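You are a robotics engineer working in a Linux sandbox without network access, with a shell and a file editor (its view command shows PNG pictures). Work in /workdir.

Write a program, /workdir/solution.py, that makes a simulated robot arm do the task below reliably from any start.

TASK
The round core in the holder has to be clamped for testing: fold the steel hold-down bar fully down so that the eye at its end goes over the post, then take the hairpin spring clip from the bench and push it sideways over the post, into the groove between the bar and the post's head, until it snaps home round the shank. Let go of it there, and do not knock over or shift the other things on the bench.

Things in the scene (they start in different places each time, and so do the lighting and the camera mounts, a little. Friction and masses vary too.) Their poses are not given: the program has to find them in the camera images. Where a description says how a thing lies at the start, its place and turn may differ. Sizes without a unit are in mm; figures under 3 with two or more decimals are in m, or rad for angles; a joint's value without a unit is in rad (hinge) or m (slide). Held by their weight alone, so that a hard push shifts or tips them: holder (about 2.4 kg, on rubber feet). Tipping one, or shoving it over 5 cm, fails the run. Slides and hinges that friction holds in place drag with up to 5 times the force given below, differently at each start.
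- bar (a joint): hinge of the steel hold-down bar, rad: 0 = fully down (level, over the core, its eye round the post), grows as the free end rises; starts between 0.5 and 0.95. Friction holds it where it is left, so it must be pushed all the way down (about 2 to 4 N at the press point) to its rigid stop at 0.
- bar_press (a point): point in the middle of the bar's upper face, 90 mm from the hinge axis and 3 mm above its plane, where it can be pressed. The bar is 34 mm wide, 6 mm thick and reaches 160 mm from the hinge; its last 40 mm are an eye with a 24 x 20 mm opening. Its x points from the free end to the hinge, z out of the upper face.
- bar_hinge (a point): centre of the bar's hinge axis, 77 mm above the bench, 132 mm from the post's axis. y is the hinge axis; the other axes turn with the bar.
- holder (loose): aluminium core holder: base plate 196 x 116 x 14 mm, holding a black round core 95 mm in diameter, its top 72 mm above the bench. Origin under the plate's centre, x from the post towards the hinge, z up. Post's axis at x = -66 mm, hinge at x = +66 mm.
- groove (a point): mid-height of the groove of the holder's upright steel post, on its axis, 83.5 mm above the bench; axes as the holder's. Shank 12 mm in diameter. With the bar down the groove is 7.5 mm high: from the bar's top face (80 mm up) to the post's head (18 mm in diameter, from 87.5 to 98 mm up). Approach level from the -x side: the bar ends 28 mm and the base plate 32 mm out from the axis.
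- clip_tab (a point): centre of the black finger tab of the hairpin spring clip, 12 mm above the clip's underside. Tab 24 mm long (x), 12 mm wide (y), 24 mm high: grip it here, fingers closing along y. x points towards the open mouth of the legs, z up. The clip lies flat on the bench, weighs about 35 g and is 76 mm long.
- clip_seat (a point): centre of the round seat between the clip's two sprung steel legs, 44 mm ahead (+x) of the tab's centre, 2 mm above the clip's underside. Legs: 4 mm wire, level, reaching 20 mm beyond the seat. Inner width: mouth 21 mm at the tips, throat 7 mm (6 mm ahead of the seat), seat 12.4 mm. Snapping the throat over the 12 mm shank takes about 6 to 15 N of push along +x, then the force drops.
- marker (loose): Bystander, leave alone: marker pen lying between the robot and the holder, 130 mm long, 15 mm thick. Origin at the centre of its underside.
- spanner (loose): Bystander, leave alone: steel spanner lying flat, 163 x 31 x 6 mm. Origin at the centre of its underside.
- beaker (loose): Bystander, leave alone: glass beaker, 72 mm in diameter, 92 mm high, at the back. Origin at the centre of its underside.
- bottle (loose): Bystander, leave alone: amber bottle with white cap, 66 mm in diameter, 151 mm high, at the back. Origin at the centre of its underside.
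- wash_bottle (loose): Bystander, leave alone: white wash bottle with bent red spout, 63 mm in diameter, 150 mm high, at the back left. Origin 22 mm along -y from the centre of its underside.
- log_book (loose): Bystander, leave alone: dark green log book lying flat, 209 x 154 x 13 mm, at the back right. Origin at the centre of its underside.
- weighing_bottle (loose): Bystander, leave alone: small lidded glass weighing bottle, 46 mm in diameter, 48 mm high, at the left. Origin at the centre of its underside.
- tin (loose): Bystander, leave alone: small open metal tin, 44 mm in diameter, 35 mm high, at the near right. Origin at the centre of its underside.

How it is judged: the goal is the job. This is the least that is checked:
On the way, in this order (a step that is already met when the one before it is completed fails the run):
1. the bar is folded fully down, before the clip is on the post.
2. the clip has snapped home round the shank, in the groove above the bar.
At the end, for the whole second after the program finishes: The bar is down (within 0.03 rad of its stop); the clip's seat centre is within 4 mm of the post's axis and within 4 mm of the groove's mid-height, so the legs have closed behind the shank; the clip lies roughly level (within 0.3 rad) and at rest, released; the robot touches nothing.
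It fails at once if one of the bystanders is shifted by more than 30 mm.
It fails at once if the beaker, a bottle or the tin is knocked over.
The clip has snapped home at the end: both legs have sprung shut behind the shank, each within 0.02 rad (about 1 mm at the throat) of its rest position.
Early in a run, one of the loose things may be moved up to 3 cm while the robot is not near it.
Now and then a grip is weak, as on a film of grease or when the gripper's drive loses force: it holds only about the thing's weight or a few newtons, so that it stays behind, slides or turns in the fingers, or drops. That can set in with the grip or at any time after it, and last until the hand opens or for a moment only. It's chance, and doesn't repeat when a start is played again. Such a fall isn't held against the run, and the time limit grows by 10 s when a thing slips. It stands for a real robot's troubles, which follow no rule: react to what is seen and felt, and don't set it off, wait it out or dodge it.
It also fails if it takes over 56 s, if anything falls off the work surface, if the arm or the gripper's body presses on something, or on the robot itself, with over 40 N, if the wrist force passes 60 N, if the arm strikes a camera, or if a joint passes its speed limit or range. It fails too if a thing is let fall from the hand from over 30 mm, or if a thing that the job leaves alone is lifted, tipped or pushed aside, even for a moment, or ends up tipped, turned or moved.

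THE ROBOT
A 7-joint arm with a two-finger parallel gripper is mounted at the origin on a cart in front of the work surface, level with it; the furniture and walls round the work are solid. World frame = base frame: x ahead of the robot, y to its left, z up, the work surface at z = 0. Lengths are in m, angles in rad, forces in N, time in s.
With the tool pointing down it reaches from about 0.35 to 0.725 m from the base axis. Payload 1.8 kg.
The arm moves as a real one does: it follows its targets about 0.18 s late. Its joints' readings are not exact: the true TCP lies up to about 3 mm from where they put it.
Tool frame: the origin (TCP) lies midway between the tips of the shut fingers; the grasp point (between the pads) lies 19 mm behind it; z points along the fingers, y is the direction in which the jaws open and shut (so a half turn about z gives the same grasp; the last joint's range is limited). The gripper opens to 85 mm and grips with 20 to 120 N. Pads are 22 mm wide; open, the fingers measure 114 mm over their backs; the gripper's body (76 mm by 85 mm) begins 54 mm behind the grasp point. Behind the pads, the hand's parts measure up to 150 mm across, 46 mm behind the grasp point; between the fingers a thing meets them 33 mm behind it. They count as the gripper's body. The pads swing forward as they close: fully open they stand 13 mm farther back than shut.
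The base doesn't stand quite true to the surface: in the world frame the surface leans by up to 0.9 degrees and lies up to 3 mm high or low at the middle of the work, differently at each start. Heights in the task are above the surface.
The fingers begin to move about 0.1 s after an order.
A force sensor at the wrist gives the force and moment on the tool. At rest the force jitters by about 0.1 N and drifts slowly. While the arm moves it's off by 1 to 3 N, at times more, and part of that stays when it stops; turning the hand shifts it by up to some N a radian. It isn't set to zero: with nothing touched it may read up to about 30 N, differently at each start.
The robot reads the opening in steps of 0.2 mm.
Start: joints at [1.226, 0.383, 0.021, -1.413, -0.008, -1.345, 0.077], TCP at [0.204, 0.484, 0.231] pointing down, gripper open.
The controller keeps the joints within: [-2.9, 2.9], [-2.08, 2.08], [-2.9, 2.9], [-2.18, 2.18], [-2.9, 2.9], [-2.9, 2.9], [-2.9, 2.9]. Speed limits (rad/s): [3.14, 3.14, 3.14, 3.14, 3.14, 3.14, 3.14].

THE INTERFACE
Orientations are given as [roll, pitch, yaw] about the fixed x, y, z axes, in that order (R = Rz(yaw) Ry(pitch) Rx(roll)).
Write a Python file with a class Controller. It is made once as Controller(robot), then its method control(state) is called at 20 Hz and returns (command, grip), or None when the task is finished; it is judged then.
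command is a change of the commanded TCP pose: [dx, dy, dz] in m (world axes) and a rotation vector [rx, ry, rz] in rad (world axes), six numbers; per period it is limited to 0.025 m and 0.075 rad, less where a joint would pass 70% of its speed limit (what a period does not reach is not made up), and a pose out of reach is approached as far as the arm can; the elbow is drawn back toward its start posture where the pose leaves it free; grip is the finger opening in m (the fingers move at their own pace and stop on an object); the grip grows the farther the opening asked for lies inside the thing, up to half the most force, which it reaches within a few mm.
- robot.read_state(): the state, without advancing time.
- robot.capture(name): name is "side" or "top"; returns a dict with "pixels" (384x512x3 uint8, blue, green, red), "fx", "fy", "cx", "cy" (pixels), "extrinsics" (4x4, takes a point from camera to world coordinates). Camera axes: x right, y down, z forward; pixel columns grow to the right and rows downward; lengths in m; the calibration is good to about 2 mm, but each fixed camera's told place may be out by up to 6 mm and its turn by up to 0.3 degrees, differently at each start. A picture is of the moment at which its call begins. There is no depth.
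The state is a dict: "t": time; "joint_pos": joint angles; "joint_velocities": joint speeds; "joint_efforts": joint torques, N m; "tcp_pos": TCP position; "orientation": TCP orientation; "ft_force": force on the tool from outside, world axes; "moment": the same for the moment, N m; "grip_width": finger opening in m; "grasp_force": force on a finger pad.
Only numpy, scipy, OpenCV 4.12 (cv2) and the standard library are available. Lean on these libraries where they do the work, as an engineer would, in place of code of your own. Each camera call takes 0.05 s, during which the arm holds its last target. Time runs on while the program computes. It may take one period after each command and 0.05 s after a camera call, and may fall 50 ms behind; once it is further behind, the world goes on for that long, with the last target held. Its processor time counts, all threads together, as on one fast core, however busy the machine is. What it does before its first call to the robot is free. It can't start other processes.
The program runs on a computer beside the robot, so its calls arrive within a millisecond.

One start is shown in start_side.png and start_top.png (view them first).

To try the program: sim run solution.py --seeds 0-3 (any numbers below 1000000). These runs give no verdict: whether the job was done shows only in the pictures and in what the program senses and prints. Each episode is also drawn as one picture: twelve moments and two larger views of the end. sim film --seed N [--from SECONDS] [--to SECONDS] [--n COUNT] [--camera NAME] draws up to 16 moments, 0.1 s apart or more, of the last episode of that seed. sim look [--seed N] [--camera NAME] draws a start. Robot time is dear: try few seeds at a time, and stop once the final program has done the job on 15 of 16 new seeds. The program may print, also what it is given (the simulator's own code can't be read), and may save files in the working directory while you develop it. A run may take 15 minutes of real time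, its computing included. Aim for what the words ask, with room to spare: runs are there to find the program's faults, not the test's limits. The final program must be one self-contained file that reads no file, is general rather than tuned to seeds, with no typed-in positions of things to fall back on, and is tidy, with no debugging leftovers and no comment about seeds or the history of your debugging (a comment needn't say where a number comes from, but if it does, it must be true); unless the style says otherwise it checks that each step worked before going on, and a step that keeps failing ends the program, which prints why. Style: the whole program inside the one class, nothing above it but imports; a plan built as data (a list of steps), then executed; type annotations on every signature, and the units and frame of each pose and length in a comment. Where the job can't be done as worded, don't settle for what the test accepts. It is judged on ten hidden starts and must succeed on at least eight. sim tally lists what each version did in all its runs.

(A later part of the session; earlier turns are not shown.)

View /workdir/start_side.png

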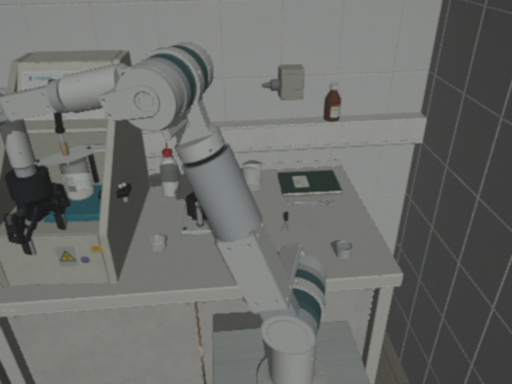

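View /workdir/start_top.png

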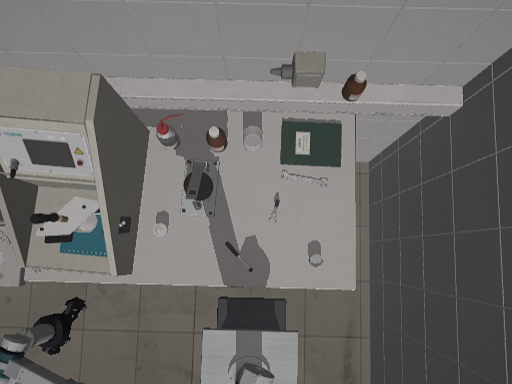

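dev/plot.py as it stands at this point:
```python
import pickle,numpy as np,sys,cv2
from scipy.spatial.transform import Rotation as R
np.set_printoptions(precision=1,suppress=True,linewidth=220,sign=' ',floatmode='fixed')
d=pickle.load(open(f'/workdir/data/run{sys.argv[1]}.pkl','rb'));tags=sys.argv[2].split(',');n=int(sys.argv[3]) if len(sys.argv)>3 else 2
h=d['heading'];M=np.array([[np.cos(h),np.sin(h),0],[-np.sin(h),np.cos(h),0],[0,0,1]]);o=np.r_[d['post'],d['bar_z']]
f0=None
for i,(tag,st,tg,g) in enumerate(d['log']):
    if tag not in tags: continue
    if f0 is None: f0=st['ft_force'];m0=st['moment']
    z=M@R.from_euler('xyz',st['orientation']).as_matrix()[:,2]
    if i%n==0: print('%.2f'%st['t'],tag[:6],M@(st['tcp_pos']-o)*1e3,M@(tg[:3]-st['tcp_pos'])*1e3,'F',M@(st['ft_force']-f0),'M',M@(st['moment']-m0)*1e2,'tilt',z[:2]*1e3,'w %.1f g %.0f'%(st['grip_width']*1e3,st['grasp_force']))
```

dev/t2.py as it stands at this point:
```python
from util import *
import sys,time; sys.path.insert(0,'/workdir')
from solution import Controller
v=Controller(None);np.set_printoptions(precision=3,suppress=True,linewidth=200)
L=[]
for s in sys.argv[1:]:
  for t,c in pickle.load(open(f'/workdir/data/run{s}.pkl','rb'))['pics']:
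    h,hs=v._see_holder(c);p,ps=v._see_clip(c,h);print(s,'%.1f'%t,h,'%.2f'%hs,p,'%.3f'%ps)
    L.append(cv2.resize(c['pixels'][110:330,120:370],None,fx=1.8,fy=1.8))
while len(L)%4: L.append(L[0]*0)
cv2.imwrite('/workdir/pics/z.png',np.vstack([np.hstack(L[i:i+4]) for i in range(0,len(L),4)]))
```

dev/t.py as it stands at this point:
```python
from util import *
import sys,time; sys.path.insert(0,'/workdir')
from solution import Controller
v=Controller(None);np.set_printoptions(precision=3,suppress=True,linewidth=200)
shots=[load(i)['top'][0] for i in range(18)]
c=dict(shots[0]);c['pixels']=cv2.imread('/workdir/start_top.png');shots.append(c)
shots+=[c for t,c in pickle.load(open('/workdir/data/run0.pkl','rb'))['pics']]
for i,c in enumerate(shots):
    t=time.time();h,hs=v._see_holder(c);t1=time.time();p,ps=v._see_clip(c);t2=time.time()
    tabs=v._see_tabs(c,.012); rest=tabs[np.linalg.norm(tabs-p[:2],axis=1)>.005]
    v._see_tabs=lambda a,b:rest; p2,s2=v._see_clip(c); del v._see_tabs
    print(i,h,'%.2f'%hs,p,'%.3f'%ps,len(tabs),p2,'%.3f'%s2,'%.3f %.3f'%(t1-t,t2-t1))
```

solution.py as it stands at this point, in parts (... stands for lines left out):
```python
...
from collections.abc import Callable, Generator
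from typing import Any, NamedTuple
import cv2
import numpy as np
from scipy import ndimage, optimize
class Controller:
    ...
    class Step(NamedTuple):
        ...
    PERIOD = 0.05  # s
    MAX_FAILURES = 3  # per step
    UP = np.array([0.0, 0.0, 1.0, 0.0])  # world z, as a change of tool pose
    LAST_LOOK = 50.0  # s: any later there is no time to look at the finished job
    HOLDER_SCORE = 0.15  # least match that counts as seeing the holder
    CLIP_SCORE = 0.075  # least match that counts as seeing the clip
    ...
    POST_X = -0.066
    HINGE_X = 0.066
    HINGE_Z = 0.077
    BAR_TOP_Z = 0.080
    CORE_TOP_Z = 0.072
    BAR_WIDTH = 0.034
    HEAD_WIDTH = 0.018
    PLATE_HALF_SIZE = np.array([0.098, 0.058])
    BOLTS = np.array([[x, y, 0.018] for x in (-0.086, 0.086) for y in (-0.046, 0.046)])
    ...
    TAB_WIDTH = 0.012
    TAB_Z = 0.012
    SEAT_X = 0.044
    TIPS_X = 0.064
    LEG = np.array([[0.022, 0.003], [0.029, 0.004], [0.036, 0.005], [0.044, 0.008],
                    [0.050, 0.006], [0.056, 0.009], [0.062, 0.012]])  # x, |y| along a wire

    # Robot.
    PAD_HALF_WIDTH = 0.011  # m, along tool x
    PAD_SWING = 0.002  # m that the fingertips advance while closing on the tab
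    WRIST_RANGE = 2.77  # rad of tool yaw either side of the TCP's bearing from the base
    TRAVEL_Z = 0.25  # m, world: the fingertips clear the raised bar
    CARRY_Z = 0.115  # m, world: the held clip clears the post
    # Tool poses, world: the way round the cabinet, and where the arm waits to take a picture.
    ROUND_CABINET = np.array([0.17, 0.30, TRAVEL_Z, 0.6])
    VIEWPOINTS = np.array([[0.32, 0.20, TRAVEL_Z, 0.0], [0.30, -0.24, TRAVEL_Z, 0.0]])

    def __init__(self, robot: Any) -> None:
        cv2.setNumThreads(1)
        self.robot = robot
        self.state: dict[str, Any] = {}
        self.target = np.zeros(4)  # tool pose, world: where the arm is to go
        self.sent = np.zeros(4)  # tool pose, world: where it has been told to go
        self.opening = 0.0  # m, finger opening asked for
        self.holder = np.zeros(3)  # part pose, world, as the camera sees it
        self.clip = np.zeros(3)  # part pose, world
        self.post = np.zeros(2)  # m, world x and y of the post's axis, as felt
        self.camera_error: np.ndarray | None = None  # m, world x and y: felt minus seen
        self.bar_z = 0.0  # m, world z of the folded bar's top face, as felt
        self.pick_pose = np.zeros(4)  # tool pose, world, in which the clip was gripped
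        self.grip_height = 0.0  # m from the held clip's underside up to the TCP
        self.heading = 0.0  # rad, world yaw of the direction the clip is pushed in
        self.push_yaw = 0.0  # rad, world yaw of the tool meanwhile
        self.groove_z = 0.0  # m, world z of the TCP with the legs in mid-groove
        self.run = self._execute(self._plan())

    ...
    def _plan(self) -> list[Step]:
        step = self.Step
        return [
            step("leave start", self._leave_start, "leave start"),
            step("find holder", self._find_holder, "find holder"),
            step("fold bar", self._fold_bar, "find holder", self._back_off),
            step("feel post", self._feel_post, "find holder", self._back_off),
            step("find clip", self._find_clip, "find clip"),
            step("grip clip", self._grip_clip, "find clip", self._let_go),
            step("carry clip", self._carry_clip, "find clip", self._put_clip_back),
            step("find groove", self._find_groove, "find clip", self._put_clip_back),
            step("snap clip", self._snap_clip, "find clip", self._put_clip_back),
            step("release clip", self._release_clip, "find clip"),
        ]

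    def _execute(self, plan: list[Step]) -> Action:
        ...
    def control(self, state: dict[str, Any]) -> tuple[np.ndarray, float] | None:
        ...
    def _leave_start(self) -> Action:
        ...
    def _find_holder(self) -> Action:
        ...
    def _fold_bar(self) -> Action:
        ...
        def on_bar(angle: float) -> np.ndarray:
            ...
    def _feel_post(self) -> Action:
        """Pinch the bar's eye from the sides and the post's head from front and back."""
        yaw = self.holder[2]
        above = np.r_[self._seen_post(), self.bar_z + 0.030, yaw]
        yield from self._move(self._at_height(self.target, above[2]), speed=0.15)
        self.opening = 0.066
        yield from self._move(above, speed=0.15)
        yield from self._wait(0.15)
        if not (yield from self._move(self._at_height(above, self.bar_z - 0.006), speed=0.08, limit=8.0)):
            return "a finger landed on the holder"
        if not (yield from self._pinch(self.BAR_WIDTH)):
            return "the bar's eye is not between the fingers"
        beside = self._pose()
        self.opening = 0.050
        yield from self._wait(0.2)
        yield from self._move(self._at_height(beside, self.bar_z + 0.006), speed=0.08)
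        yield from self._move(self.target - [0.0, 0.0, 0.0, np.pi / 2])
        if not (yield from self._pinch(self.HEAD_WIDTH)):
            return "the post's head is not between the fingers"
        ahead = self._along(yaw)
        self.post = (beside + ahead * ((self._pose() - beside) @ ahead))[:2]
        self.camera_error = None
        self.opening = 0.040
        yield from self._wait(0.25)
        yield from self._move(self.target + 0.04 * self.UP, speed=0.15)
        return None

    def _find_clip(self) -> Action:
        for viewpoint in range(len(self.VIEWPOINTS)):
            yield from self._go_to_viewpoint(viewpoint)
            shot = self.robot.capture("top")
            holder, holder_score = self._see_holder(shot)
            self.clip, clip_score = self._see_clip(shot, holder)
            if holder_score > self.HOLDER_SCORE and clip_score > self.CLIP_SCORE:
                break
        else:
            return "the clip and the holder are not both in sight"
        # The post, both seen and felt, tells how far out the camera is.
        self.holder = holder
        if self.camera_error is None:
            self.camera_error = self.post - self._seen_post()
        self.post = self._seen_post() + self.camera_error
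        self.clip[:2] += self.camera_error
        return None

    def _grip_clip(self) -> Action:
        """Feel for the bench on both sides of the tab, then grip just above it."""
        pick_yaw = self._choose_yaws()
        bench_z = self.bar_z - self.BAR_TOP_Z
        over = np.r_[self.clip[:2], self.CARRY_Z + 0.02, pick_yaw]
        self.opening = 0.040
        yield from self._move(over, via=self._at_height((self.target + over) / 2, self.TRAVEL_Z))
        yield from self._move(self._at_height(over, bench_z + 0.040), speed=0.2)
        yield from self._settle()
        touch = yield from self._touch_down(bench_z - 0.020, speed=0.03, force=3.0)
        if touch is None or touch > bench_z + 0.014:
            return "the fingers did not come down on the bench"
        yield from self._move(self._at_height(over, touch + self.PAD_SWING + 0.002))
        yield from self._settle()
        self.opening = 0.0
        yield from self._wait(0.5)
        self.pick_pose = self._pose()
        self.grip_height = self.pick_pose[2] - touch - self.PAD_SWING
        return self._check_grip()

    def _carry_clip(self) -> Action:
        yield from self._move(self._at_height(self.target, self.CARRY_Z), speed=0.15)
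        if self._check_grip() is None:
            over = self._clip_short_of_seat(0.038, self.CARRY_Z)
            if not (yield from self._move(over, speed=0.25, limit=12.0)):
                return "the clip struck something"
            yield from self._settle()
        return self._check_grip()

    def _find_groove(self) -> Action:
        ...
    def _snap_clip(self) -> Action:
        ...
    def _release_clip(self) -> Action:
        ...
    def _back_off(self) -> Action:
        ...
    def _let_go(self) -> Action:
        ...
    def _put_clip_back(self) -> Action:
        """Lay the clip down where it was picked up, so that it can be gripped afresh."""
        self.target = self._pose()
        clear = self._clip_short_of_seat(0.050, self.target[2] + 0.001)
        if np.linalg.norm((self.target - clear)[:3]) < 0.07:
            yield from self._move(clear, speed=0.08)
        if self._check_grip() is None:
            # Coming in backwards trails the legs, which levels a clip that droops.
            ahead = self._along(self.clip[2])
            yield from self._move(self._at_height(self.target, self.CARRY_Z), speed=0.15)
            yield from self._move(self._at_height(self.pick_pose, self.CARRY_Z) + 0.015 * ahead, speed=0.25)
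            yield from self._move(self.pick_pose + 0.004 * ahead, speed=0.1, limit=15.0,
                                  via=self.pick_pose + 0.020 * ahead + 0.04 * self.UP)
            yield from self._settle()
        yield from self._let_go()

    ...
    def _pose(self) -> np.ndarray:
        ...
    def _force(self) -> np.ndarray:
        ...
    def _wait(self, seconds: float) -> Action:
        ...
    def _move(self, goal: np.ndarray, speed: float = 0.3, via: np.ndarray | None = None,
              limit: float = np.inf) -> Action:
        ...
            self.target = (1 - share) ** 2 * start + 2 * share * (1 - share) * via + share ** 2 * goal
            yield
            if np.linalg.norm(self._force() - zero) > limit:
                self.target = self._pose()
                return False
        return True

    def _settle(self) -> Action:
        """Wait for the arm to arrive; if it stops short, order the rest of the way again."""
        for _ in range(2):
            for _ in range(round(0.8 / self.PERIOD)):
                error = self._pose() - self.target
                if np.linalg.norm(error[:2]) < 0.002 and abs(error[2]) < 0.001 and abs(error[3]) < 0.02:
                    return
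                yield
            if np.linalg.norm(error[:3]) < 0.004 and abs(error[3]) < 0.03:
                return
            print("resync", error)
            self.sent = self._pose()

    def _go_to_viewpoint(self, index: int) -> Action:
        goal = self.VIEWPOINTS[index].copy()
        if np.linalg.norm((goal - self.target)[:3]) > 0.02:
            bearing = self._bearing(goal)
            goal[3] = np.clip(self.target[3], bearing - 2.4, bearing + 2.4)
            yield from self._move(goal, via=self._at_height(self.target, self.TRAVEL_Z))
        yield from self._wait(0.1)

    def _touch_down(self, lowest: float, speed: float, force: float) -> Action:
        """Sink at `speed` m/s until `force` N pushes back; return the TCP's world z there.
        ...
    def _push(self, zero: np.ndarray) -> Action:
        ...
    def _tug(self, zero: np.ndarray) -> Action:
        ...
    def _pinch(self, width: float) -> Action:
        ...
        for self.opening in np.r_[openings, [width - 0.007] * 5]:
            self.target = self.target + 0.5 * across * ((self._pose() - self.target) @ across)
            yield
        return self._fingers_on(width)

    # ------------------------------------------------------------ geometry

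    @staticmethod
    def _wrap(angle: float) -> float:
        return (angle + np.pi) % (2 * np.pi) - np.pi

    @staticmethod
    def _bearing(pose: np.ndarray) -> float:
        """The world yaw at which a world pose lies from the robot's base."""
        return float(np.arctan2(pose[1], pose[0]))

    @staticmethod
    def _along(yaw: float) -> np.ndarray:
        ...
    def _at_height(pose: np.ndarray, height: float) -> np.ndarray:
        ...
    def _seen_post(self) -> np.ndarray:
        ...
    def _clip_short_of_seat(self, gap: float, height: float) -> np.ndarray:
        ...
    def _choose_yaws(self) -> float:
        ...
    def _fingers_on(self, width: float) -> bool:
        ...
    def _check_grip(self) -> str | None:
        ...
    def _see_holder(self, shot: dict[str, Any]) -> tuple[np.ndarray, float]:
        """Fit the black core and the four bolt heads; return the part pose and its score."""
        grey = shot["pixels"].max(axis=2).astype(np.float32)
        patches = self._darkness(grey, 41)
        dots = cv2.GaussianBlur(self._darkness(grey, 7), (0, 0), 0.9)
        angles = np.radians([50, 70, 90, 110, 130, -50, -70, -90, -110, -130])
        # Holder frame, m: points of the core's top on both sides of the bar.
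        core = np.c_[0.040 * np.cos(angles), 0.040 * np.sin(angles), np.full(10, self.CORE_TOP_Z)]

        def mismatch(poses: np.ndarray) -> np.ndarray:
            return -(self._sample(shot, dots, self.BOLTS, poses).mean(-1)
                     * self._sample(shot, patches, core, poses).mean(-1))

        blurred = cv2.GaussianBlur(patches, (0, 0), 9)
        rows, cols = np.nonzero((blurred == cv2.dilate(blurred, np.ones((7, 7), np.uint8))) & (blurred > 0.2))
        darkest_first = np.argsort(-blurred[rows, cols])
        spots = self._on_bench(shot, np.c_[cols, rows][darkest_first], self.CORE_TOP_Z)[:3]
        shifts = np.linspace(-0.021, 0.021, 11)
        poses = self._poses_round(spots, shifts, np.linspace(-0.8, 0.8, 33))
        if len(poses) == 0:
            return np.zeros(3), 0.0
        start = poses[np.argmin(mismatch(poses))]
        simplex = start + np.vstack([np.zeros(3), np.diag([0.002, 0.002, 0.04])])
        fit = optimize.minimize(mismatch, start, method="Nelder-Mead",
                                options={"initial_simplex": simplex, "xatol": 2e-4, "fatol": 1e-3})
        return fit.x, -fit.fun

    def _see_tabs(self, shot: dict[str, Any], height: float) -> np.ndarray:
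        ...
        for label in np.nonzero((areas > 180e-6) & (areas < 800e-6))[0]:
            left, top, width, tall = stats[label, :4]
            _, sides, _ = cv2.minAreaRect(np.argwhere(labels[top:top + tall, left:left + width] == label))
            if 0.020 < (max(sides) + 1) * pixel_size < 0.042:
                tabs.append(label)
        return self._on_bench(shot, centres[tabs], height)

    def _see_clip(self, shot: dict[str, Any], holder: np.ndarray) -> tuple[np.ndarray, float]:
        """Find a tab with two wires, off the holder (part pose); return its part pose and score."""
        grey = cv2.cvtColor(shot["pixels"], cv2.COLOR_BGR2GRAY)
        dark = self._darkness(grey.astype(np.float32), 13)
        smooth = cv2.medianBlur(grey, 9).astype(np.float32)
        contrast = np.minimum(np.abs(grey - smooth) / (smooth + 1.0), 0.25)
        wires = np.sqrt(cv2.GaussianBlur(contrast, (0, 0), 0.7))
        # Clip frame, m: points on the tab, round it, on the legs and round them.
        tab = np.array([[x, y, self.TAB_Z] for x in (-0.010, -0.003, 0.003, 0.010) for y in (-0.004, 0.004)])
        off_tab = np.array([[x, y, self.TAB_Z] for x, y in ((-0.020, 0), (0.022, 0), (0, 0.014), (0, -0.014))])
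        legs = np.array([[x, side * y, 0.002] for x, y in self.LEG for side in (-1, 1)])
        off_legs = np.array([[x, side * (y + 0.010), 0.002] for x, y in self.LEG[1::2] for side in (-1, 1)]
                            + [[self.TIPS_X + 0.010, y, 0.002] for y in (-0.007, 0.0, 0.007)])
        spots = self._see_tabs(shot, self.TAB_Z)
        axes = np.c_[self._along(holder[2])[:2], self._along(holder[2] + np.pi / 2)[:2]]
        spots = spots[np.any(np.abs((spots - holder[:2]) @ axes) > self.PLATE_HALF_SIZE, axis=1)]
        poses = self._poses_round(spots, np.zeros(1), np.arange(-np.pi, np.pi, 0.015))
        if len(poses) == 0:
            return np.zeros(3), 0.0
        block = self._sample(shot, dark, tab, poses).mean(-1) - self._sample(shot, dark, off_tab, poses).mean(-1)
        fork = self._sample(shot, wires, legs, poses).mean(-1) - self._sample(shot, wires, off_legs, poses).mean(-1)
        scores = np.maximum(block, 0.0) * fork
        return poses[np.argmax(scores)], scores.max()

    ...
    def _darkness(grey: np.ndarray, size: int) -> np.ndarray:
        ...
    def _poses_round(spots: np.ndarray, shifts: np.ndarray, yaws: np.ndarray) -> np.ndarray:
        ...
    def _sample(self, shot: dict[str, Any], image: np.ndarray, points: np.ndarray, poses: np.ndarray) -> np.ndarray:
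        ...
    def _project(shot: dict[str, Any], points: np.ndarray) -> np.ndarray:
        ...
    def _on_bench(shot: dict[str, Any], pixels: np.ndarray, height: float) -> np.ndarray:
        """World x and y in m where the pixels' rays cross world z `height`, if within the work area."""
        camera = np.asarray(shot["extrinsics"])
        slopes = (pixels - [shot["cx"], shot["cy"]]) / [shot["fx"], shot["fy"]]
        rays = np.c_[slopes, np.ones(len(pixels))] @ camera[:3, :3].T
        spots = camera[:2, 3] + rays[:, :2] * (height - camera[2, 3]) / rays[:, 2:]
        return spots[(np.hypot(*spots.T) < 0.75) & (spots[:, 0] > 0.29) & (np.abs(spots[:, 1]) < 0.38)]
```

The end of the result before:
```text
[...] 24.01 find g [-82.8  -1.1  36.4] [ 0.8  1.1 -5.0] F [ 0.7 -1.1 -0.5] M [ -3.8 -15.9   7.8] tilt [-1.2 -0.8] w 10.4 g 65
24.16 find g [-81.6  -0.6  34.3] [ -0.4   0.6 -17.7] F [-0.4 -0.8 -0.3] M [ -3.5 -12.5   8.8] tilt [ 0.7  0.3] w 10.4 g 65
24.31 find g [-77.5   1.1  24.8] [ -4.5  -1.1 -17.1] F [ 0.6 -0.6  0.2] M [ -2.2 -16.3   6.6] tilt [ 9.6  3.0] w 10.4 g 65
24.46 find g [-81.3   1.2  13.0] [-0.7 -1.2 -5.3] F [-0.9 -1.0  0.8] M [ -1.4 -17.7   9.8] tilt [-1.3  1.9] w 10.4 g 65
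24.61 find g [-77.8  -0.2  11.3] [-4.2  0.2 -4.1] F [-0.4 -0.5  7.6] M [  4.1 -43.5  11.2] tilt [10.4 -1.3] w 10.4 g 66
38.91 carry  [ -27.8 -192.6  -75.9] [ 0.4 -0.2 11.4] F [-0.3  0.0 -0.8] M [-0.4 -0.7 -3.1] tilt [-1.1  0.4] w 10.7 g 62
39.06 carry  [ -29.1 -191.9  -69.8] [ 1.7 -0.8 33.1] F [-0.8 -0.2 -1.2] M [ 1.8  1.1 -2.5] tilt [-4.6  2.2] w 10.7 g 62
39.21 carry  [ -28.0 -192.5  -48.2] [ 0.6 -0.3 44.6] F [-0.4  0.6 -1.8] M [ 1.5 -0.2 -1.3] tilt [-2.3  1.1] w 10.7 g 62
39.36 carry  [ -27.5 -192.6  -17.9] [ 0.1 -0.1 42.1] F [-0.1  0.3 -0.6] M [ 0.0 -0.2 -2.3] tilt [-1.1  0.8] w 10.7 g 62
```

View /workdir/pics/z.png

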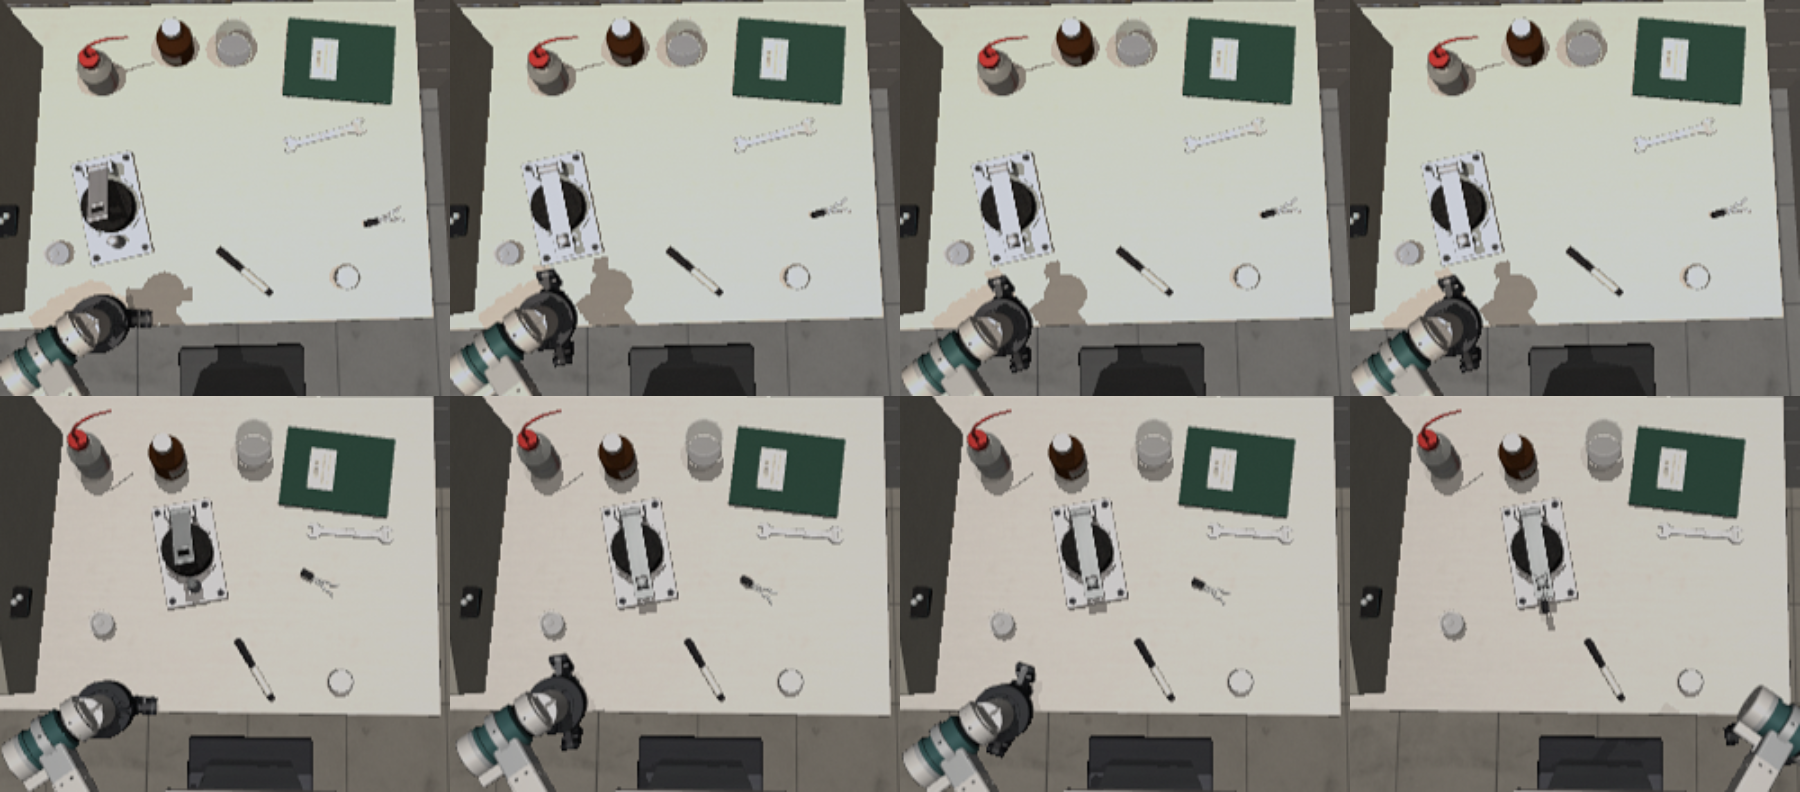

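```bash
cd /workdir; python3 - <<'E'
s=open('solution.py').read()
def rep(a,b,new):
    global s
    i=s.index(a); j=s.index(b,i); s=s[:i]+new+s[j:]
def sub(a,b):
    global s
    assert a in s,a
    s=s.replace(a,b)
rep("    def _find_clip","    def _grip_clip",'''    def _calibrate_camera(self) -> Action:
        """The post, both felt and seen, tells how far out the camera is."""
        reason = yield from self._find_holder()
        if reason is not None:
            return reason
        self.camera_error = self.post - self._seen_post()
        if np.linalg.norm(self.camera_error) > 0.020:
            return "the post is not seen where it was felt"
        return None

    def _find_clip(self) -> Action:
        for viewpoint in range(len(self.VIEWPOINTS)):
            yield from self._go_to_viewpoint(viewpoint)
            shot = self.robot.capture("top")
            holder, score = self._see_holder(shot)
            if score > self.HOLDER_SCORE and np.linalg.norm((holder - self.holder)[:2]) < 0.040:
                self.holder = holder
                self.post = self._seen_post() + self.camera_error
            self.clip, score = self._see_clip(shot)
            if score > self.CLIP_SCORE:
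                self.clip[:2] += self.camera_error
                return None
        return "the clip is not in sight"

''')
sub('''            step("find clip",''','''            step("calibrate camera", self._calibrate_camera, "find holder"),
            step("find clip",''')
sub("        self.camera_error = None\n","")
sub("self.camera_error: np.ndarray | None = None  #","self.camera_error = np.zeros(2)  #")
sub('''    def _see_clip(self, shot: dict[str, Any], holder: np.ndarray) -> tuple[np.ndarray, float]:
        """Find a tab with two wires, off the holder (part pose); return its part pose and score."""''','''    def _see_clip(self, shot: dict[str, Any]) -> tuple[np.ndarray, float]:
        """Find a tab with two wires, off the holder; return the part pose and its score."""''')
sub('''np.c_[self._along(holder[2])[:2], self._along(holder[2] + np.pi / 2)[:2]]''','''np.c_[self._along(self.holder[2])[:2], self._along(self.holder[2] + np.pi / 2)[:2]]''')
sub("(spots - holder[:2])","(spots - self.holder[:2])")
sub('''self.CORE_TOP_Z)[:3]
''','''self.CORE_TOP_Z)
        # The waiting hand is black too, but nearer than the holder's plate could stand.
        spots = spots[spots[:, 0] > self.WORK_AREA[0, 0] + self.PLATE_HALF_SIZE[0]][:4]
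''')
sub("cv2.GaussianBlur(patches, (0, 0), 9)","cv2.GaussianBlur(patches, (0, 0), 11)")
sub("(blurred > 0.2)","(blurred > 0.15)")
sub('''        return spots[(np.hypot(*spots.T) < 0.75) & (spots[:, 0] > 0.29) & (np.abs(spots[:, 1]) < 0.38)]''','''        return spots[np.all((spots > self.WORK_AREA[0]) & (spots < self.WORK_AREA[1]), axis=1)]''')
sub('''    @staticmethod
    def _on_bench(shot''','''    def _on_bench(self, shot''')
sub('''    # Tool poses, world: the way''','''    WORK_AREA = np.array([[0.29, -0.38], [0.73, 0.38]])  # m, world x and y: corners of what is searched
    # Tool poses, world: the way''')
rep("    def _settle","    def _go_to_viewpoint",'''    def _settle(self) -> Action:
        """Wait a short while for the arm to arrive; return whether it is near its target."""
        for _ in range(round(0.8 / self.PERIOD)):
            error = self._pose() - self.target
            if np.linalg.norm(error[:2]) < 0.002 and abs(error[2]) < 0.001 and abs(error[3]) < 0.02:
                return True
            yield
        return np.linalg.norm(error[:3]) < 0.005 and abs(error[3]) < 0.04

    def _arrive(self) -> Action:
        """Settle in free space, ordering again what a joint's limit has cut off the way."""
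        if (yield from self._settle()):
            return True
        print("resync", self._pose() - self.target)
        self.sent = self._pose()
        return (yield from self._settle())

''')
sub('''        yield from self._move(self._at_height(over, bench_z + 0.040), speed=0.2)
        yield from self._settle()
''','''        if not (yield from self._move(self._at_height(over, bench_z + 0.040), speed=0.2, limit=15.0)):
            return "the hand struck something"
        if not (yield from self._arrive()):
            return "the arm cannot reach the clip"
''')
sub('''                return "the clip struck something"
            yield from self._settle()
''','''                return "the clip struck something"
            if not (yield from self._arrive()):
                return "the arm cannot reach the post"
''')
sub('''+ 0.04 * self.UP)
            yield from self._settle()''','''+ 0.04 * self.UP)
            yield from self._wait(0.3)''')
open('solution.py','w').write(s)
E
sed -i 's/h,hs=v._see_holder(c);p,ps=v._see_clip(c,h)/h,hs=v._see_holder(c);v.holder=h;p,ps=v._see_clip(c)/' dev/t2.py
sed -i 's/h,hs=v._see_holder(c);t1/h,hs=v._see_holder(c);v.holder=h;t1/' dev/t.py
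python3 dev/t2.py 8 9 10; python3 dev/t.py; python3 dev/plot.py 9 "undo" 3 | tail -22;  python3 dev/plot.py 10 "snap clip" 2; python3 dev/plot.py 9 "snap clip" 2
```

```text
8 1.9 [0.51  0.24  0.194] 0.49 [ 0.468 -0.245 -1.327] 0.176
8 14.2 [0.509 0.24  0.194] 0.51 [ 0.485 -0.24  -1.312] 0.166
8 23.4 [0.51  0.24  0.194] 0.51 [ 0.485 -0.24  -1.312] 0.168
8 32.8 [0.51  0.24  0.194] 0.51 [ 0.485 -0.24  -1.312] 0.170
9 1.9 [0.596 0.124 0.185] 0.51 [ 0.558 -0.1   -2.092] 0.209
9 15.2 [0.597 0.124 0.185] 0.51 [ 0.544 -0.08  -2.107] 0.181
9 33.1 [0.597 0.124 0.185] 0.51 [ 0.54  -0.083 -2.032] 0.187
9 50.3 [0.597 0.124 0.185] 0.51 [ 0.495  0.11  -2.797] 0.104
10 1.9 [ 0.566  0.158 -0.252] 0.40 [ 0.524 -0.298  2.633] 0.172
10 14.0 [ 0.553  0.168 -0.251] 0.40 [ 0.524 -0.298  2.633] 0.173
10 33.1 [ 0.553  0.168 -0.251] 0.40 [ 0.448  0.204 -0.172] 0.068
0 [ 0.629  0.116 -0.341] 0.53 [ 0.587 -0.237  0.563] 0.175 4 [0. 0. 0.] 0.000 0.032 0.017
1 [0.567 0.057 0.307] 0.51 [ 0.472 -0.273  2.168] 0.196 6 [ 0.68   0.279 -0.982] 0.026 0.055 0.022
2 [ 0.598  0.146 -0.292] 0.52 [ 0.47  -0.15  -1.687] 0.158 9 [ 0.729 -0.288  2.018] 0.027 0.028 0.027
3 [0.538 0.097 0.059] 0.51 [ 0.456 -0.322  2.213] 0.196 4 [0.414 0.289 2.708] 0.016 0.035 0.022
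4 [ 0.621  0.05  -0.306] 0.49 [ 0.562 -0.056 -1.297] 0.173 3 [0. 0. 0.] 0.000 0.040 0.021
5 [ 0.624  0.147 -0.153] 0.49 [ 0.548 -0.328  1.373] 0.169 3 [0. 0. 0.] 0.000 0.037 0.018
6 [ 0.571  0.097 -0.084] 0.34 [ 0.511 -0.16   0.473] 0.152 3 [0. 0. 0.] 0.000 0.032 0.019
7 [ 0.621  0.225 -0.192] 0.53 [ 0.586 -0.159  1.418] 0.180 4 [0. 0. 0.] 0.000 0.036 0.019
8 [0.51  0.24  0.194] 0.49 [ 0.468 -0.245 -1.312] 0.174 4 [0.428 0.318 0.803] 0.015 0.040 0.019
9 [0.596 0.124 0.185] 0.51 [ 0.558 -0.1   -2.092] 0.207 5 [ 0.717  0.16  -2.227] 0.019 0.042 0.020
10 [ 0.566  0.158 -0.252] 0.40 [ 0.524 -0.298  2.633] 0.172 4 [ 0.364 -0.127 -1.132] 0.017 0.046 0.024
11 [ 0.582  0.108 -0.333] 0.56 [ 0.502 -0.195  1.163] 0.159 6 [ 0.457  0.073 -1.882] 0.059 0.053 0.023
12 [ 0.548  0.157 -0.226] 0.50 [ 0.514 -0.073  2.138] 0.211 4 [ 0.377 -0.086 -0.847] 0.014 0.031 0.019
13 [ 0.539  0.187 -0.164] 0.42 [ 0.477 -0.131 -0.487] 0.150 4 [ 0.399 -0.176 -2.767] 0.023 0.033 0.019
14 [0.542 0.161 0.257] 0.53 [ 0.496 -0.222 -2.302] 0.181 5 [ 0.438  0.249 -2.242] 0.016 0.034 0.020
15 [ 0.564  0.15  -0.326] 0.31 [ 0.446 -0.064 -0.337] 0.154 4 [0. 0. 0.] 0.000 0.032 0.018
16 [ 0.617  0.129 -0.108] 0.50 [ 0.512 -0.162  0.383] 0.219 7 [ 0.727 -0.005 -0.832] 0.019 0.042 0.020
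17 [ 0.628  0.006 -0.095] 0.41 [ 0.541 -0.134 -0.157] 0.156 3 [0.458 0.234 1.778] 0.013 0.042 0.021
18 [ 0.639  0.204 -0.076] 0.30 [ 0.586 -0.058  2.888] 0.121 6 [ 0.468  0.028 -2.182] 0.018 0.042 0.023
19 [ 0.629  0.116 -0.341] 0.53 [ 0.587 -0.237  0.578] 0.176 6 [0.334 0.174 1.838] 0.057 0.036 0.021
20 [ 0.63   0.116 -0.341] 0.55 [ 0.596 -0.225  0.593] 0.133 5 [0.332 0.074 0.443] 0.018 0.031 0.023
21 [ 0.63   0.116 -0.341] 0.55 [ 0.533  0.164 -0.457] 0.087 3 [ 0.298 -0.25   1.883] 0.020 0.031 0.019
27.91 undo [ -28.7 -205.5   27.6] [ -4.2   1.6 -29.0] F [  0.3   0.7 -11.2] M [ -7.1  58.5 -11.1] tilt [ 9.9 -3.3] w 10.4 g 65
28.06 undo [ -32.2 -204.5    8.8] [ -0.0   1.4 -32.7] F [ -0.9   0.7 -11.7] M [ -4.3  66.6 -11.3] tilt [-0.2  0.7] w 10.4 g 65
28.21 undo [ -32.0 -204.3  -12.8] [  1.5   3.2 -31.9] F [ -0.2   0.4 -11.5] M [ -7.5  63.0 -11.4] tilt [-1.0  0.4] w 10.4 g 65
28.36 undo [ -30.8 -202.9  -34.1] [  2.7   4.5 -27.0] F [  0.6   0.7 -11.8] M [ -8.7  65.3 -13.5] tilt [-1.4  0.4] w 10.4 g 65
28.51 undo [ -28.7 -200.4  -52.4] [  2.9   4.5 -19.2] F [  0.1   0.0 -11.4] M [ -7.3  63.0 -12.6] tilt [-1.0  0.3] w 10.4 g 65
28.66 undo [ -26.5 -197.7  -65.6] [ 1.7  2.9 -9.8] F [  0.5   0.6 -11.7] M [ -5.9  62.7 -12.4] tilt [-0.7  0.3] w 10.4 g 65
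28.81 undo [ -25.0 -198.4  -69.4] [ 0.1  3.6 -6.1] F [-1.9  1.5  1.2] M [-43.4 161.8 -28.0] tilt [ -5.1 -15.1] w 10.4 g 67
28.96 undo [ -23.7 -199.5  -69.9] [-1.2  4.7 -5.5] F [-0.9  2.8  5.0] M [-42.2 157.1 -24.9] tilt [ -2.4 -18.2] w 10.4 g 67
29.11 undo [ -22.6 -199.5  -71.1] [-2.3  4.7 -4.3] F [ 1.4  2.3  4.7] M [-48.8 121.8 -16.8] tilt [ -0.7 -18.6] w 10.4 g 67
29.26 undo [ -22.6 -199.3  -71.9] [-2.3  4.5 -3.5] F [ 0.9  1.7  3.1] M [-48.4 107.2 -11.5] tilt [ -1.4 -18.3] w 10.4 g 67
29.41 undo [ -22.5 -199.4  -72.1] [-2.4  4.6 -3.3] F [ 1.0  2.1  4.1] M [-52.1 116.1 -14.1] tilt [ -1.9 -18.8] w 10.4 g 67
29.56 undo [ -22.5 -199.4  -72.1] [-2.4  4.6 -3.3] F [ 0.9  2.0  4.2] M [-49.5 119.1 -14.8] tilt [ -1.9 -18.8] w 10.4 g 67
29.71 undo [ -23.3 -199.0  -74.0] [-1.6  4.2 -1.4] F [ 1.5  0.8  3.9] M [-62.0  88.4  -6.2] tilt [  1.2 -22.2] w 10.4 g 67
29.86 undo [ -23.3 -199.1  -74.1] [-1.6  4.3 -1.3] F [ 1.3  0.2  5.7] M [-73.3  97.0  -4.3] tilt [  3.0 -26.5] w 10.4 g 68
30.01 undo [ -23.3 -199.1  -74.1] [-1.6  4.3 -1.3] F [ 1.3  0.2  5.8] M [-74.6  96.9  -2.7] tilt [  3.5 -27.5] w 10.4 g 68
30.16 undo [ -23.3 -199.1  -74.1] [-1.6  4.3 -1.4] F [ 1.3  0.3  5.8] M [-72.3  97.4  -1.1] tilt [  3.7 -27.4] w 10.4 g 68
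30.31 undo [ -23.3 -199.1  -74.1] [-1.6  4.3 -1.4] F [ 1.2  0.2  6.0] M [-74.5  97.3  -2.9] tilt [  3.7 -27.4] w 10.4 g 68
30.46 undo [ -24.5 -194.2  -77.4] [-0.3 -0.6  2.0] F [  0.7  -2.4 -11.2] M [-22.8  65.6 -10.1] tilt [ 7.5 -9.8] w 16.4 g 0
30.61 undo [ -27.3 -192.0  -78.5] [ 2.4 -2.8  3.1] F [ 0.8 -1.6 -7.9] M [-19.6  67.2 -12.0] tilt [ 2.8 -9.0] w 38.6 g 0
30.76 undo [ -27.8 -186.9  -80.1] [ 2.9 -7.9 10.9] F [ 1.2  0.5 -9.4] M [ -8.1  61.9 -13.4] tilt [ 1.7  0.9] w 40.0 g 0
30.91 undo [ -29.5 -184.4  -79.0] [  4.6 -10.4  32.7] F [  1.0   0.9 -11.9] M [ -2.5  62.1 -12.9] tilt [-3.7  6.0] w 40.0 g 0
31.06 undo [ -32.7 -183.5  -63.0] [  7.8 -11.3  35.9] F [  0.5   1.5 -11.8] M [ -5.3  66.6 -13.7] tilt [-11.1   5.9] w 40.0 g 0
26.30 snap c [-82.4  -1.7   4.4] [ 2.5  1.7  0.4] F [ 0.3 -0.0 -0.1] M [ 0.9 -0.0  1.4] tilt [-1.7 -1.1] w 10.7 g 62
26.40 snap c [-82.1  -1.7   4.8] [ 7.2  1.7  0.1] F [ 0.0  0.2 -0.0] M [-0.3  1.6 -1.3] tilt [-2.2 -1.2] w 10.7 g 62
26.50 snap c [-79.9  -1.7   4.9] [10.5  1.7 -0.1] F [-0.2  0.1  0.2] M [-0.6  2.3 -0.4] tilt [-2.3 -1.5] w 10.7 g 62
26.60 snap c [-75.3  -1.5   5.0] [ 9.7  1.5 -0.2] F [ 0.5  0.2 -0.1] M [-0.4  1.0  1.0] tilt [-1.1 -1.1] w 10.7 g 62
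26.70 snap c [-70.5  -1.3   5.1] [ 6.1  1.3 -0.2] F [ 0.5 -0.2  0.4] M [ 0.1 -0.8  0.7] tilt [-0.5 -0.7] w 10.7 g 62
26.80 snap c [-66.8  -1.4   5.1] [ 3.6  1.4 -0.2] F [ 0.5  0.1  0.1] M [-1.9 -1.8  0.8] tilt [-0.0 -0.6] w 10.7 g 62
26.90 snap c [-64.7  -1.5   5.1] [ 2.7  1.5 -0.2] F [ 0.1  0.1 -0.1] M [ 0.4  1.8  0.6] tilt [-0.3 -0.2] w 10.7 g 62
27.00 snap c [-63.3  -1.4   5.1] [ 2.5  1.4 -0.3] F [-0.1  0.2 -0.1] M [-0.4 -0.2  2.6] tilt [-0.3 -0.1] w 10.7 g 62
27.10 snap c [-62.0  -1.3   5.1] [ 2.4  1.3 -0.3] F [ 0.0 -0.0 -0.2] M [ 0.7 -0.1  1.5] tilt [-0.2  0.0] w 10.7 g 62
27.20 snap c [-60.8  -1.3   5.2] [ 2.4  1.3 -0.3] F [ 0.3  0.3  0.3] M [-0.0  1.4  1.3] tilt [-0.1  0.0] w 10.7 g 62
27.30 snap c [-59.6  -1.3   5.2] [ 2.4  1.3 -0.3] F [ 0.2  0.3  0.2] M [ 0.8  0.7  1.3] tilt [-0.1  0.0] w 10.7 g 62
27.40 snap c [-58.4  -1.2   5.2] [ 2.4  1.2 -0.3] F [ 0.0  0.2 -0.4] M [ 0.3 -1.0  0.9] tilt [-0.1  0.0] w 10.7 g 62
27.50 snap c [-57.5  -0.9   5.1] [ 2.7  0.9 -0.3] F [-0.2  0.5  0.2] M [ 5.3  5.2  2.5] tilt [-0.8  0.8] w 10.7 g 62
27.60 snap c [-56.7  -0.5   5.1] [ 3.1  0.5 -0.2] F [-0.4  0.9 -0.1] M [ 10.2   9.7   4.6] tilt [-1.4  1.5] w 10.7 g 62
27.70 snap c [-55.8  -0.1   5.0] [ 3.4  0.1 -0.2] F [-0.8  0.9  0.1] M [ 17.0  16.2   6.6] tilt [-2.1  2.3] w 10.7 g 62
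27.80 snap c [-55.2  -0.1   4.9] [ 4.0  0.1 -0.0] F [-1.5  1.0  0.3] M [ 14.6  32.1   5.5] tilt [-3.7  2.3] w 10.7 g 62
27.90 snap c [-54.7  -0.1   4.6] [ 4.7  0.1  0.2] F [-2.8  0.8  0.2] M [ 12.9  52.3   4.4] tilt [-5.4  2.3] w 10.7 g 62
28.00 snap c [-54.0  -0.0   4.5] [ 5.2  0.0  0.4] F [-3.6  0.9  0.0] M [ 11.3  70.0   2.8] tilt [-6.6  2.6] w 10.7 g 62
28.10 snap c [-52.9  -0.0   4.4] [ 5.3  0.0  0.5] F [-4.0  0.6 -0.3] M [ 12.0  80.9   5.0] tilt [-6.8  2.7] w 10.7 g 62
28.20 snap c [-49.2  -0.6   4.9] [ 2.8  0.6 -0.1] F [-2.7  1.4 -0.1] M [ 29.3  31.8   6.8] tilt [-0.4  0.6] w 10.7 g 62
28.30 snap c [-43.5  -0.5   6.3] [-1.7  0.5 -1.5] F [-0.3  1.8 -0.2] M [ 35.7   3.7   9.9] tilt [ 10.5   2.9] w 10.7 g 62
28.40 snap c [-43.5  -0.6   6.0] [-0.5  0.6 -1.2] F [-0.0  2.4  0.3] M [ 38.2   0.3  10.8] tilt [ 7.5  2.2] w 10.7 g 62
28.50 snap c [-43.5  -0.6   5.7] [ 0.7  0.6 -0.9] F [ 0.3  2.4  0.4] M [ 41.3   2.6  10.1] tilt [ 4.5  1.9] w 10.7 g 62
28.60 snap c [-43.4  -0.5   5.4] [ 1.8  0.5 -0.5] F [-0.2  2.2  0.3] M [ 40.6   9.4  10.1] tilt [ 1.6  1.8] w 10.7 g 62
28.70 snap c [-43.3  -0.5   5.1] [ 2.9  0.5 -0.2] F [-1.1  2.3  0.3] M [ 40.5  23.9   8.2] tilt [-1.0  1.9] w 10.7 g 62
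28.80 snap c [-43.1  -0.3   4.8] [ 3.9  0.3  0.1] F [-1.9  2.3  0.4] M [ 41.2  39.7   9.3] tilt [-3.5  2.1] w 10.7 g 62
28.90 snap c [-43.1  -0.5   4.8] [ 5.1  0.5  0.1] F [-2.3  2.9  0.5] M [ 50.1  47.2  11.7] tilt [-6.7  0.7] w 10.7 g 62
29.00 snap c [-42.9  -0.3   4.5] [ 6.1  0.3  0.3] F [-3.9  2.5  0.8] M [ 41.2  77.4   8.6] tilt [-9.3  1.3] w 10.7 g 62
29.10 snap c [-42.7  -0.1   4.1] [ 7.1  0.1  0.7] F [-5.7  1.7  1.1] M [  31.0  113.2    6.7] tilt [-11.9   2.4] w 10.7 g 62
29.20 snap c [-42.6  -0.1   4.1] [-1.0 -0.0  0.8] F [-7.9  1.2  3.4] M [  20.8  145.5    5.1] tilt [-14.5   2.4] w 10.7 g 62
29.30 snap c [-42.7  -0.1   4.1] [-2.0 -0.0  0.8] F [-6.0  1.5  1.1] M [  20.6  120.5    5.0] tilt [-12.0  -0.4] w 10.7 g 62
29.40 snap c [-42.8  -0.2   4.0] [-2.9  0.1  0.9] F [-3.8  1.9  0.4] M [ 36.1  78.7   6.3] tilt [-6.5 -2.0] w 10.7 g 62
29.50 snap c [-43.0  -0.3   4.2] [-3.7  0.2  0.7] F [-2.1  2.9 -0.5] M [ 48.5  50.0   9.9] tilt [-1.7 -1.6] w 10.7 g 62
29.60 snap c [-43.1  -0.4   4.7] [-4.5  0.3  0.2] F [-1.9  2.4 -0.4] M [ 46.2  41.5  11.2] tilt [ 2.7  0.2] w 10.7 g 62
29.70 snap c [-43.4  -0.8   5.2] [-5.3  0.7 -0.4] F [-0.9  3.0 -0.7] M [ 54.1  19.5  13.1] tilt [ 6.1  0.6] w 10.7 g 62
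29.80 snap c [-43.7  -1.2   5.8] [-6.0  1.2 -1.0] F [ 0.9  3.6 -0.5] M [ 64.7 -13.5  14.7] tilt [ 8.4 -0.1] w 10.7 g 62
29.90 snap c [-44.0  -1.6   6.3] [-5.0  1.5 -1.4] F [ 2.7  4.2 -0.6] M [ 73.8 -46.4  16.2] tilt [10.2 -0.7] w 10.7 g 62
30.00 snap c [-44.6  -1.7   6.6] [ 0.4  1.6 -1.7] F [ 4.1  4.4 -0.1] M [ 83.2 -72.9  20.3] tilt [11.0 -0.7] w 10.7 g 62
30.10 snap c [-44.7  -1.8   6.6] [ 1.5  1.7 -1.7] F [ 3.8  4.7 -0.0] M [ 88.5 -69.7  21.3] tilt [ 10.3   0.1] w 10.7 g 62
30.20 snap c [-44.6  -1.3   6.7] [ 1.4  1.2 -1.9] F [ 2.1  3.9  0.3] M [ 72.1 -36.7  15.9] tilt [ 7.1  2.0] w 10.7 g 62
43.91 snap c [-83.0   0.1   4.3] [ 1.5 -0.1  0.9] F [ 0.0  0.0  0.0] M [ 0.0  0.0  0.0] tilt [-2.1  0.6] w 10.7 g 62
44.01 snap c [-82.5   0.0   4.9] [ 4.9 -0.0  0.4] F [ 0.2 -0.5 -0.0] M [ 0.5 -2.7 -0.7] tilt [-1.4  0.3] w 10.7 g 62
44.11 snap c [-81.1   0.1   5.2] [ 9.0 -0.1  0.1] F [-0.0 -0.5 -0.2] M [ 1.3 -2.5 -0.7] tilt [-1.1  0.3] w 10.7 g 62
44.21 snap c [-77.6   0.0   5.4] [10.5 -0.0 -0.1] F [ 0.1 -0.6  0.3] M [ 0.4 -1.3 -0.1] tilt [-0.6  0.2] w 10.7 g 62
44.31 snap c [-72.8   0.0   5.5] [ 7.8 -0.0 -0.2] F [ 0.1 -0.2 -0.5] M [-0.1 -2.9 -0.2] tilt [-0.2  0.1] w 10.7 g 62
44.41 snap c [-68.4  -0.0   5.5] [ 4.6  0.0 -0.2] F [ 0.4 -0.3  0.2] M [ 1.2 -2.7 -2.3] tilt [ 0.0 -0.0] w 10.7 g 62
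44.51 snap c [-65.9   0.0   5.5] [ 3.3 -0.0 -0.2] F [ 0.0 -0.5  0.3] M [ 0.3 -3.0 -0.2] tilt [-0.1  0.1] w 10.7 g 62
44.61 snap c [-64.2   0.0   5.5] [ 2.8 -0.0 -0.3] F [ 0.2 -0.2  0.3] M [-0.1 -2.8 -1.8] tilt [-0.2  0.1] w 10.7 g 62
44.71 snap c [-62.9   0.0   5.6] [ 2.7 -0.0 -0.3] F [ 0.3 -0.4 -0.0] M [ 1.0 -3.8  1.3] tilt [-0.1  0.1] w 10.7 g 62
44.81 snap c [-61.6   0.0   5.6] [ 2.6 -0.0 -0.3] F [ 0.1 -0.4 -0.2] M [ 0.5 -3.4 -1.3] tilt [-0.1  0.0] w 10.7 g 62
44.91 snap c [-60.4   0.0   5.6] [ 2.6 -0.0 -0.3] F [ 0.2 -0.3  0.1] M [ 1.8 -3.1 -0.9] tilt [-0.1  0.0] w 10.7 g 62
45.01 snap c [-59.2   0.0   5.6] [ 2.6 -0.0 -0.3] F [ 0.2 -0.3 -0.0] M [ 0.4 -3.1 -1.0] tilt [-0.1  0.0] w 10.7 g 62
45.11 snap c [-58.0   0.0   5.6] [ 2.6 -0.0 -0.3] F [ 0.3 -0.5 -0.1] M [ 0.6 -2.1 -0.7] tilt [-0.1  0.0] w 10.7 g 62
45.21 snap c [-57.0  -0.0   5.5] [ 2.8  0.0 -0.3] F [-0.6 -0.5  0.1] M [-0.4  8.4  0.7] tilt [-0.7  0.1] w 10.7 g 62
45.31 snap c [-56.6   0.1   5.2] [ 3.6 -0.1  0.0] F [-1.5 -0.3  0.3] M [-0.5 31.2  0.3] tilt [-2.7  0.6] w 10.7 g 62
45.41 snap c [-55.9   0.2   5.0] [ 4.1 -0.2  0.3] F [-2.8 -0.2  0.0] M [-1.6 51.0 -1.6] tilt [-3.9  0.9] w 10.7 g 62
45.51 snap c [-55.1   0.2   4.8] [ 4.5 -0.2  0.4] F [-3.9 -0.2  0.3] M [ 0.1 71.9 -1.9] tilt [-4.8  1.2] w 10.7 g 62
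45.61 snap c [-53.6   0.2   4.9] [ 4.2 -0.2  0.4] F [-3.9  0.1 -0.3] M [-0.4 74.5 -0.4] tilt [-4.1  0.9] w 10.7 g 62
45.71 snap c [-50.5  -0.0   5.5] [ 2.3  0.0 -0.3] F [-1.1 -0.2  0.1] M [ 3.0 22.3 -0.8] tilt [ 0.7 -0.4] w 10.7 g 62
45.81 snap c [-44.8  -0.4   6.9] [-2.2  0.4 -1.6] F [ 2.4 -0.3 -0.1] M [ -1.5 -22.0   0.6] tilt [12.5 -2.3] w 10.7 g 62
45.91 snap c [-45.1  -0.2   6.6] [-0.7  0.2 -1.3] F [ 0.9 -0.2  0.3] M [  1.9 -25.4   1.1] tilt [ 8.7 -0.4] w 10.7 g 62
46.01 snap c [-45.1  -0.1   6.3] [ 0.5  0.1 -1.0] F [ 1.1 -0.2  0.4] M [  0.2 -23.0  -1.2] tilt [ 5.5 -0.3] w 10.7 g 62
46.11 snap c [-45.0  -0.1   5.9] [ 1.6  0.1 -0.6] F [ 0.6 -0.4 -0.0] M [  1.7 -15.4   0.7] tilt [ 2.6 -0.1] w 10.7 g 62
46.21 snap c [-44.8  -0.0   5.5] [ 2.6  0.0 -0.2] F [ 0.2 -0.1 -0.1] M [ 0.1 -2.3 -0.1] tilt [ 0.1  0.2] w 10.7 g 62
46.31 snap c [-44.8  -0.0   5.4] [ 3.8  0.0 -0.2] F [-0.1  0.1  0.2] M [ 2.5 -4.0  0.6] tilt [-3.7 -0.1] w 10.7 g 62
46.41 snap c [-44.5   0.0   5.2] [ 4.7 -0.0  0.1] F [-1.8 -0.3  0.3] M [-0.1 32.9 -0.5] tilt [-6.1  0.3] w 10.7 g 62
46.51 snap c [-44.3   0.1   4.7] [ 5.7 -0.1  0.5] F [-4.2 -0.2  0.7] M [-1.6 77.3 -2.4] tilt [-8.2  1.0] w 10.7 g 62
46.61 snap c [-44.0   0.3   4.3] [-0.5  0.0  1.0] F [-6.4 -0.2  1.2] M [ -1.0 117.5   0.1] tilt [-10.5   1.8] w 10.7 g 62
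46.71 snap c [-43.9   0.4   4.0] [-1.6 -0.1  1.2] F [-6.3 -0.3  0.1] M [ -1.2 118.3   0.1] tilt [-11.7   2.3] w 10.7 g 62
46.81 snap c [-44.0   0.4   4.0] [-2.5 -0.2  1.3] F [-4.5 -0.2 -0.5] M [  0.3  85.1   0.1] tilt [-9.7  1.2] w 10.7 g 62
46.91 snap c [-44.3   0.4   4.1] [-3.2 -0.1  1.1] F [-3.0 -0.3 -0.7] M [-0.0 53.5 -0.9] tilt [-5.2  0.5] w 10.7 g 61
47.01 snap c [-44.5   0.3   4.9] [-4.0 -0.1  0.3] F [-1.3 -0.2 -0.6] M [ 2.9 20.4 -0.9] tilt [-0.3 -0.3] w 10.7 g 62
47.11 snap c [-44.8   0.2   5.8] [-4.7  0.0 -0.5] F [ 0.5 -0.2  0.0] M [ 2.2 -5.4 -0.5] tilt [ 3.6 -0.8] w 10.7 g 62
47.21 snap c [-44.9   0.2   6.0] [-5.6  0.0 -0.8] F [ 1.4 -0.0 -0.2] M [  3.1 -19.5   0.7] tilt [ 8.0 -0.5] w 10.7 g 62
47.31 snap c [-45.6   0.1   6.5] [-1.9  0.2 -1.2] F [ 3.5 -0.1 -0.0] M [  1.4 -63.2   1.5] tilt [ 9.2 -1.2] w 10.7 g 61
47.41 snap c [-46.0   0.1   6.6] [ 1.5  0.2 -1.4] F [ 3.7 -0.1  0.2] M [  0.7 -73.3   0.1] tilt [ 9.3 -1.0] w 10.7 g 62
47.51 snap c [-46.6   0.1   6.8] [ 2.1  0.2 -1.6] F [ 4.0 -0.3  0.0] M [  4.1 -72.5   0.9] tilt [ 6.3 -0.5] w 10.7 g 61
47.61 snap c [-46.4   0.1   6.6] [ 1.9  0.2 -1.3] F [ 2.3  0.1  0.5] M [  3.3 -45.5  -0.4] tilt [ 2.1  0.1] w 10.7 g 62
```

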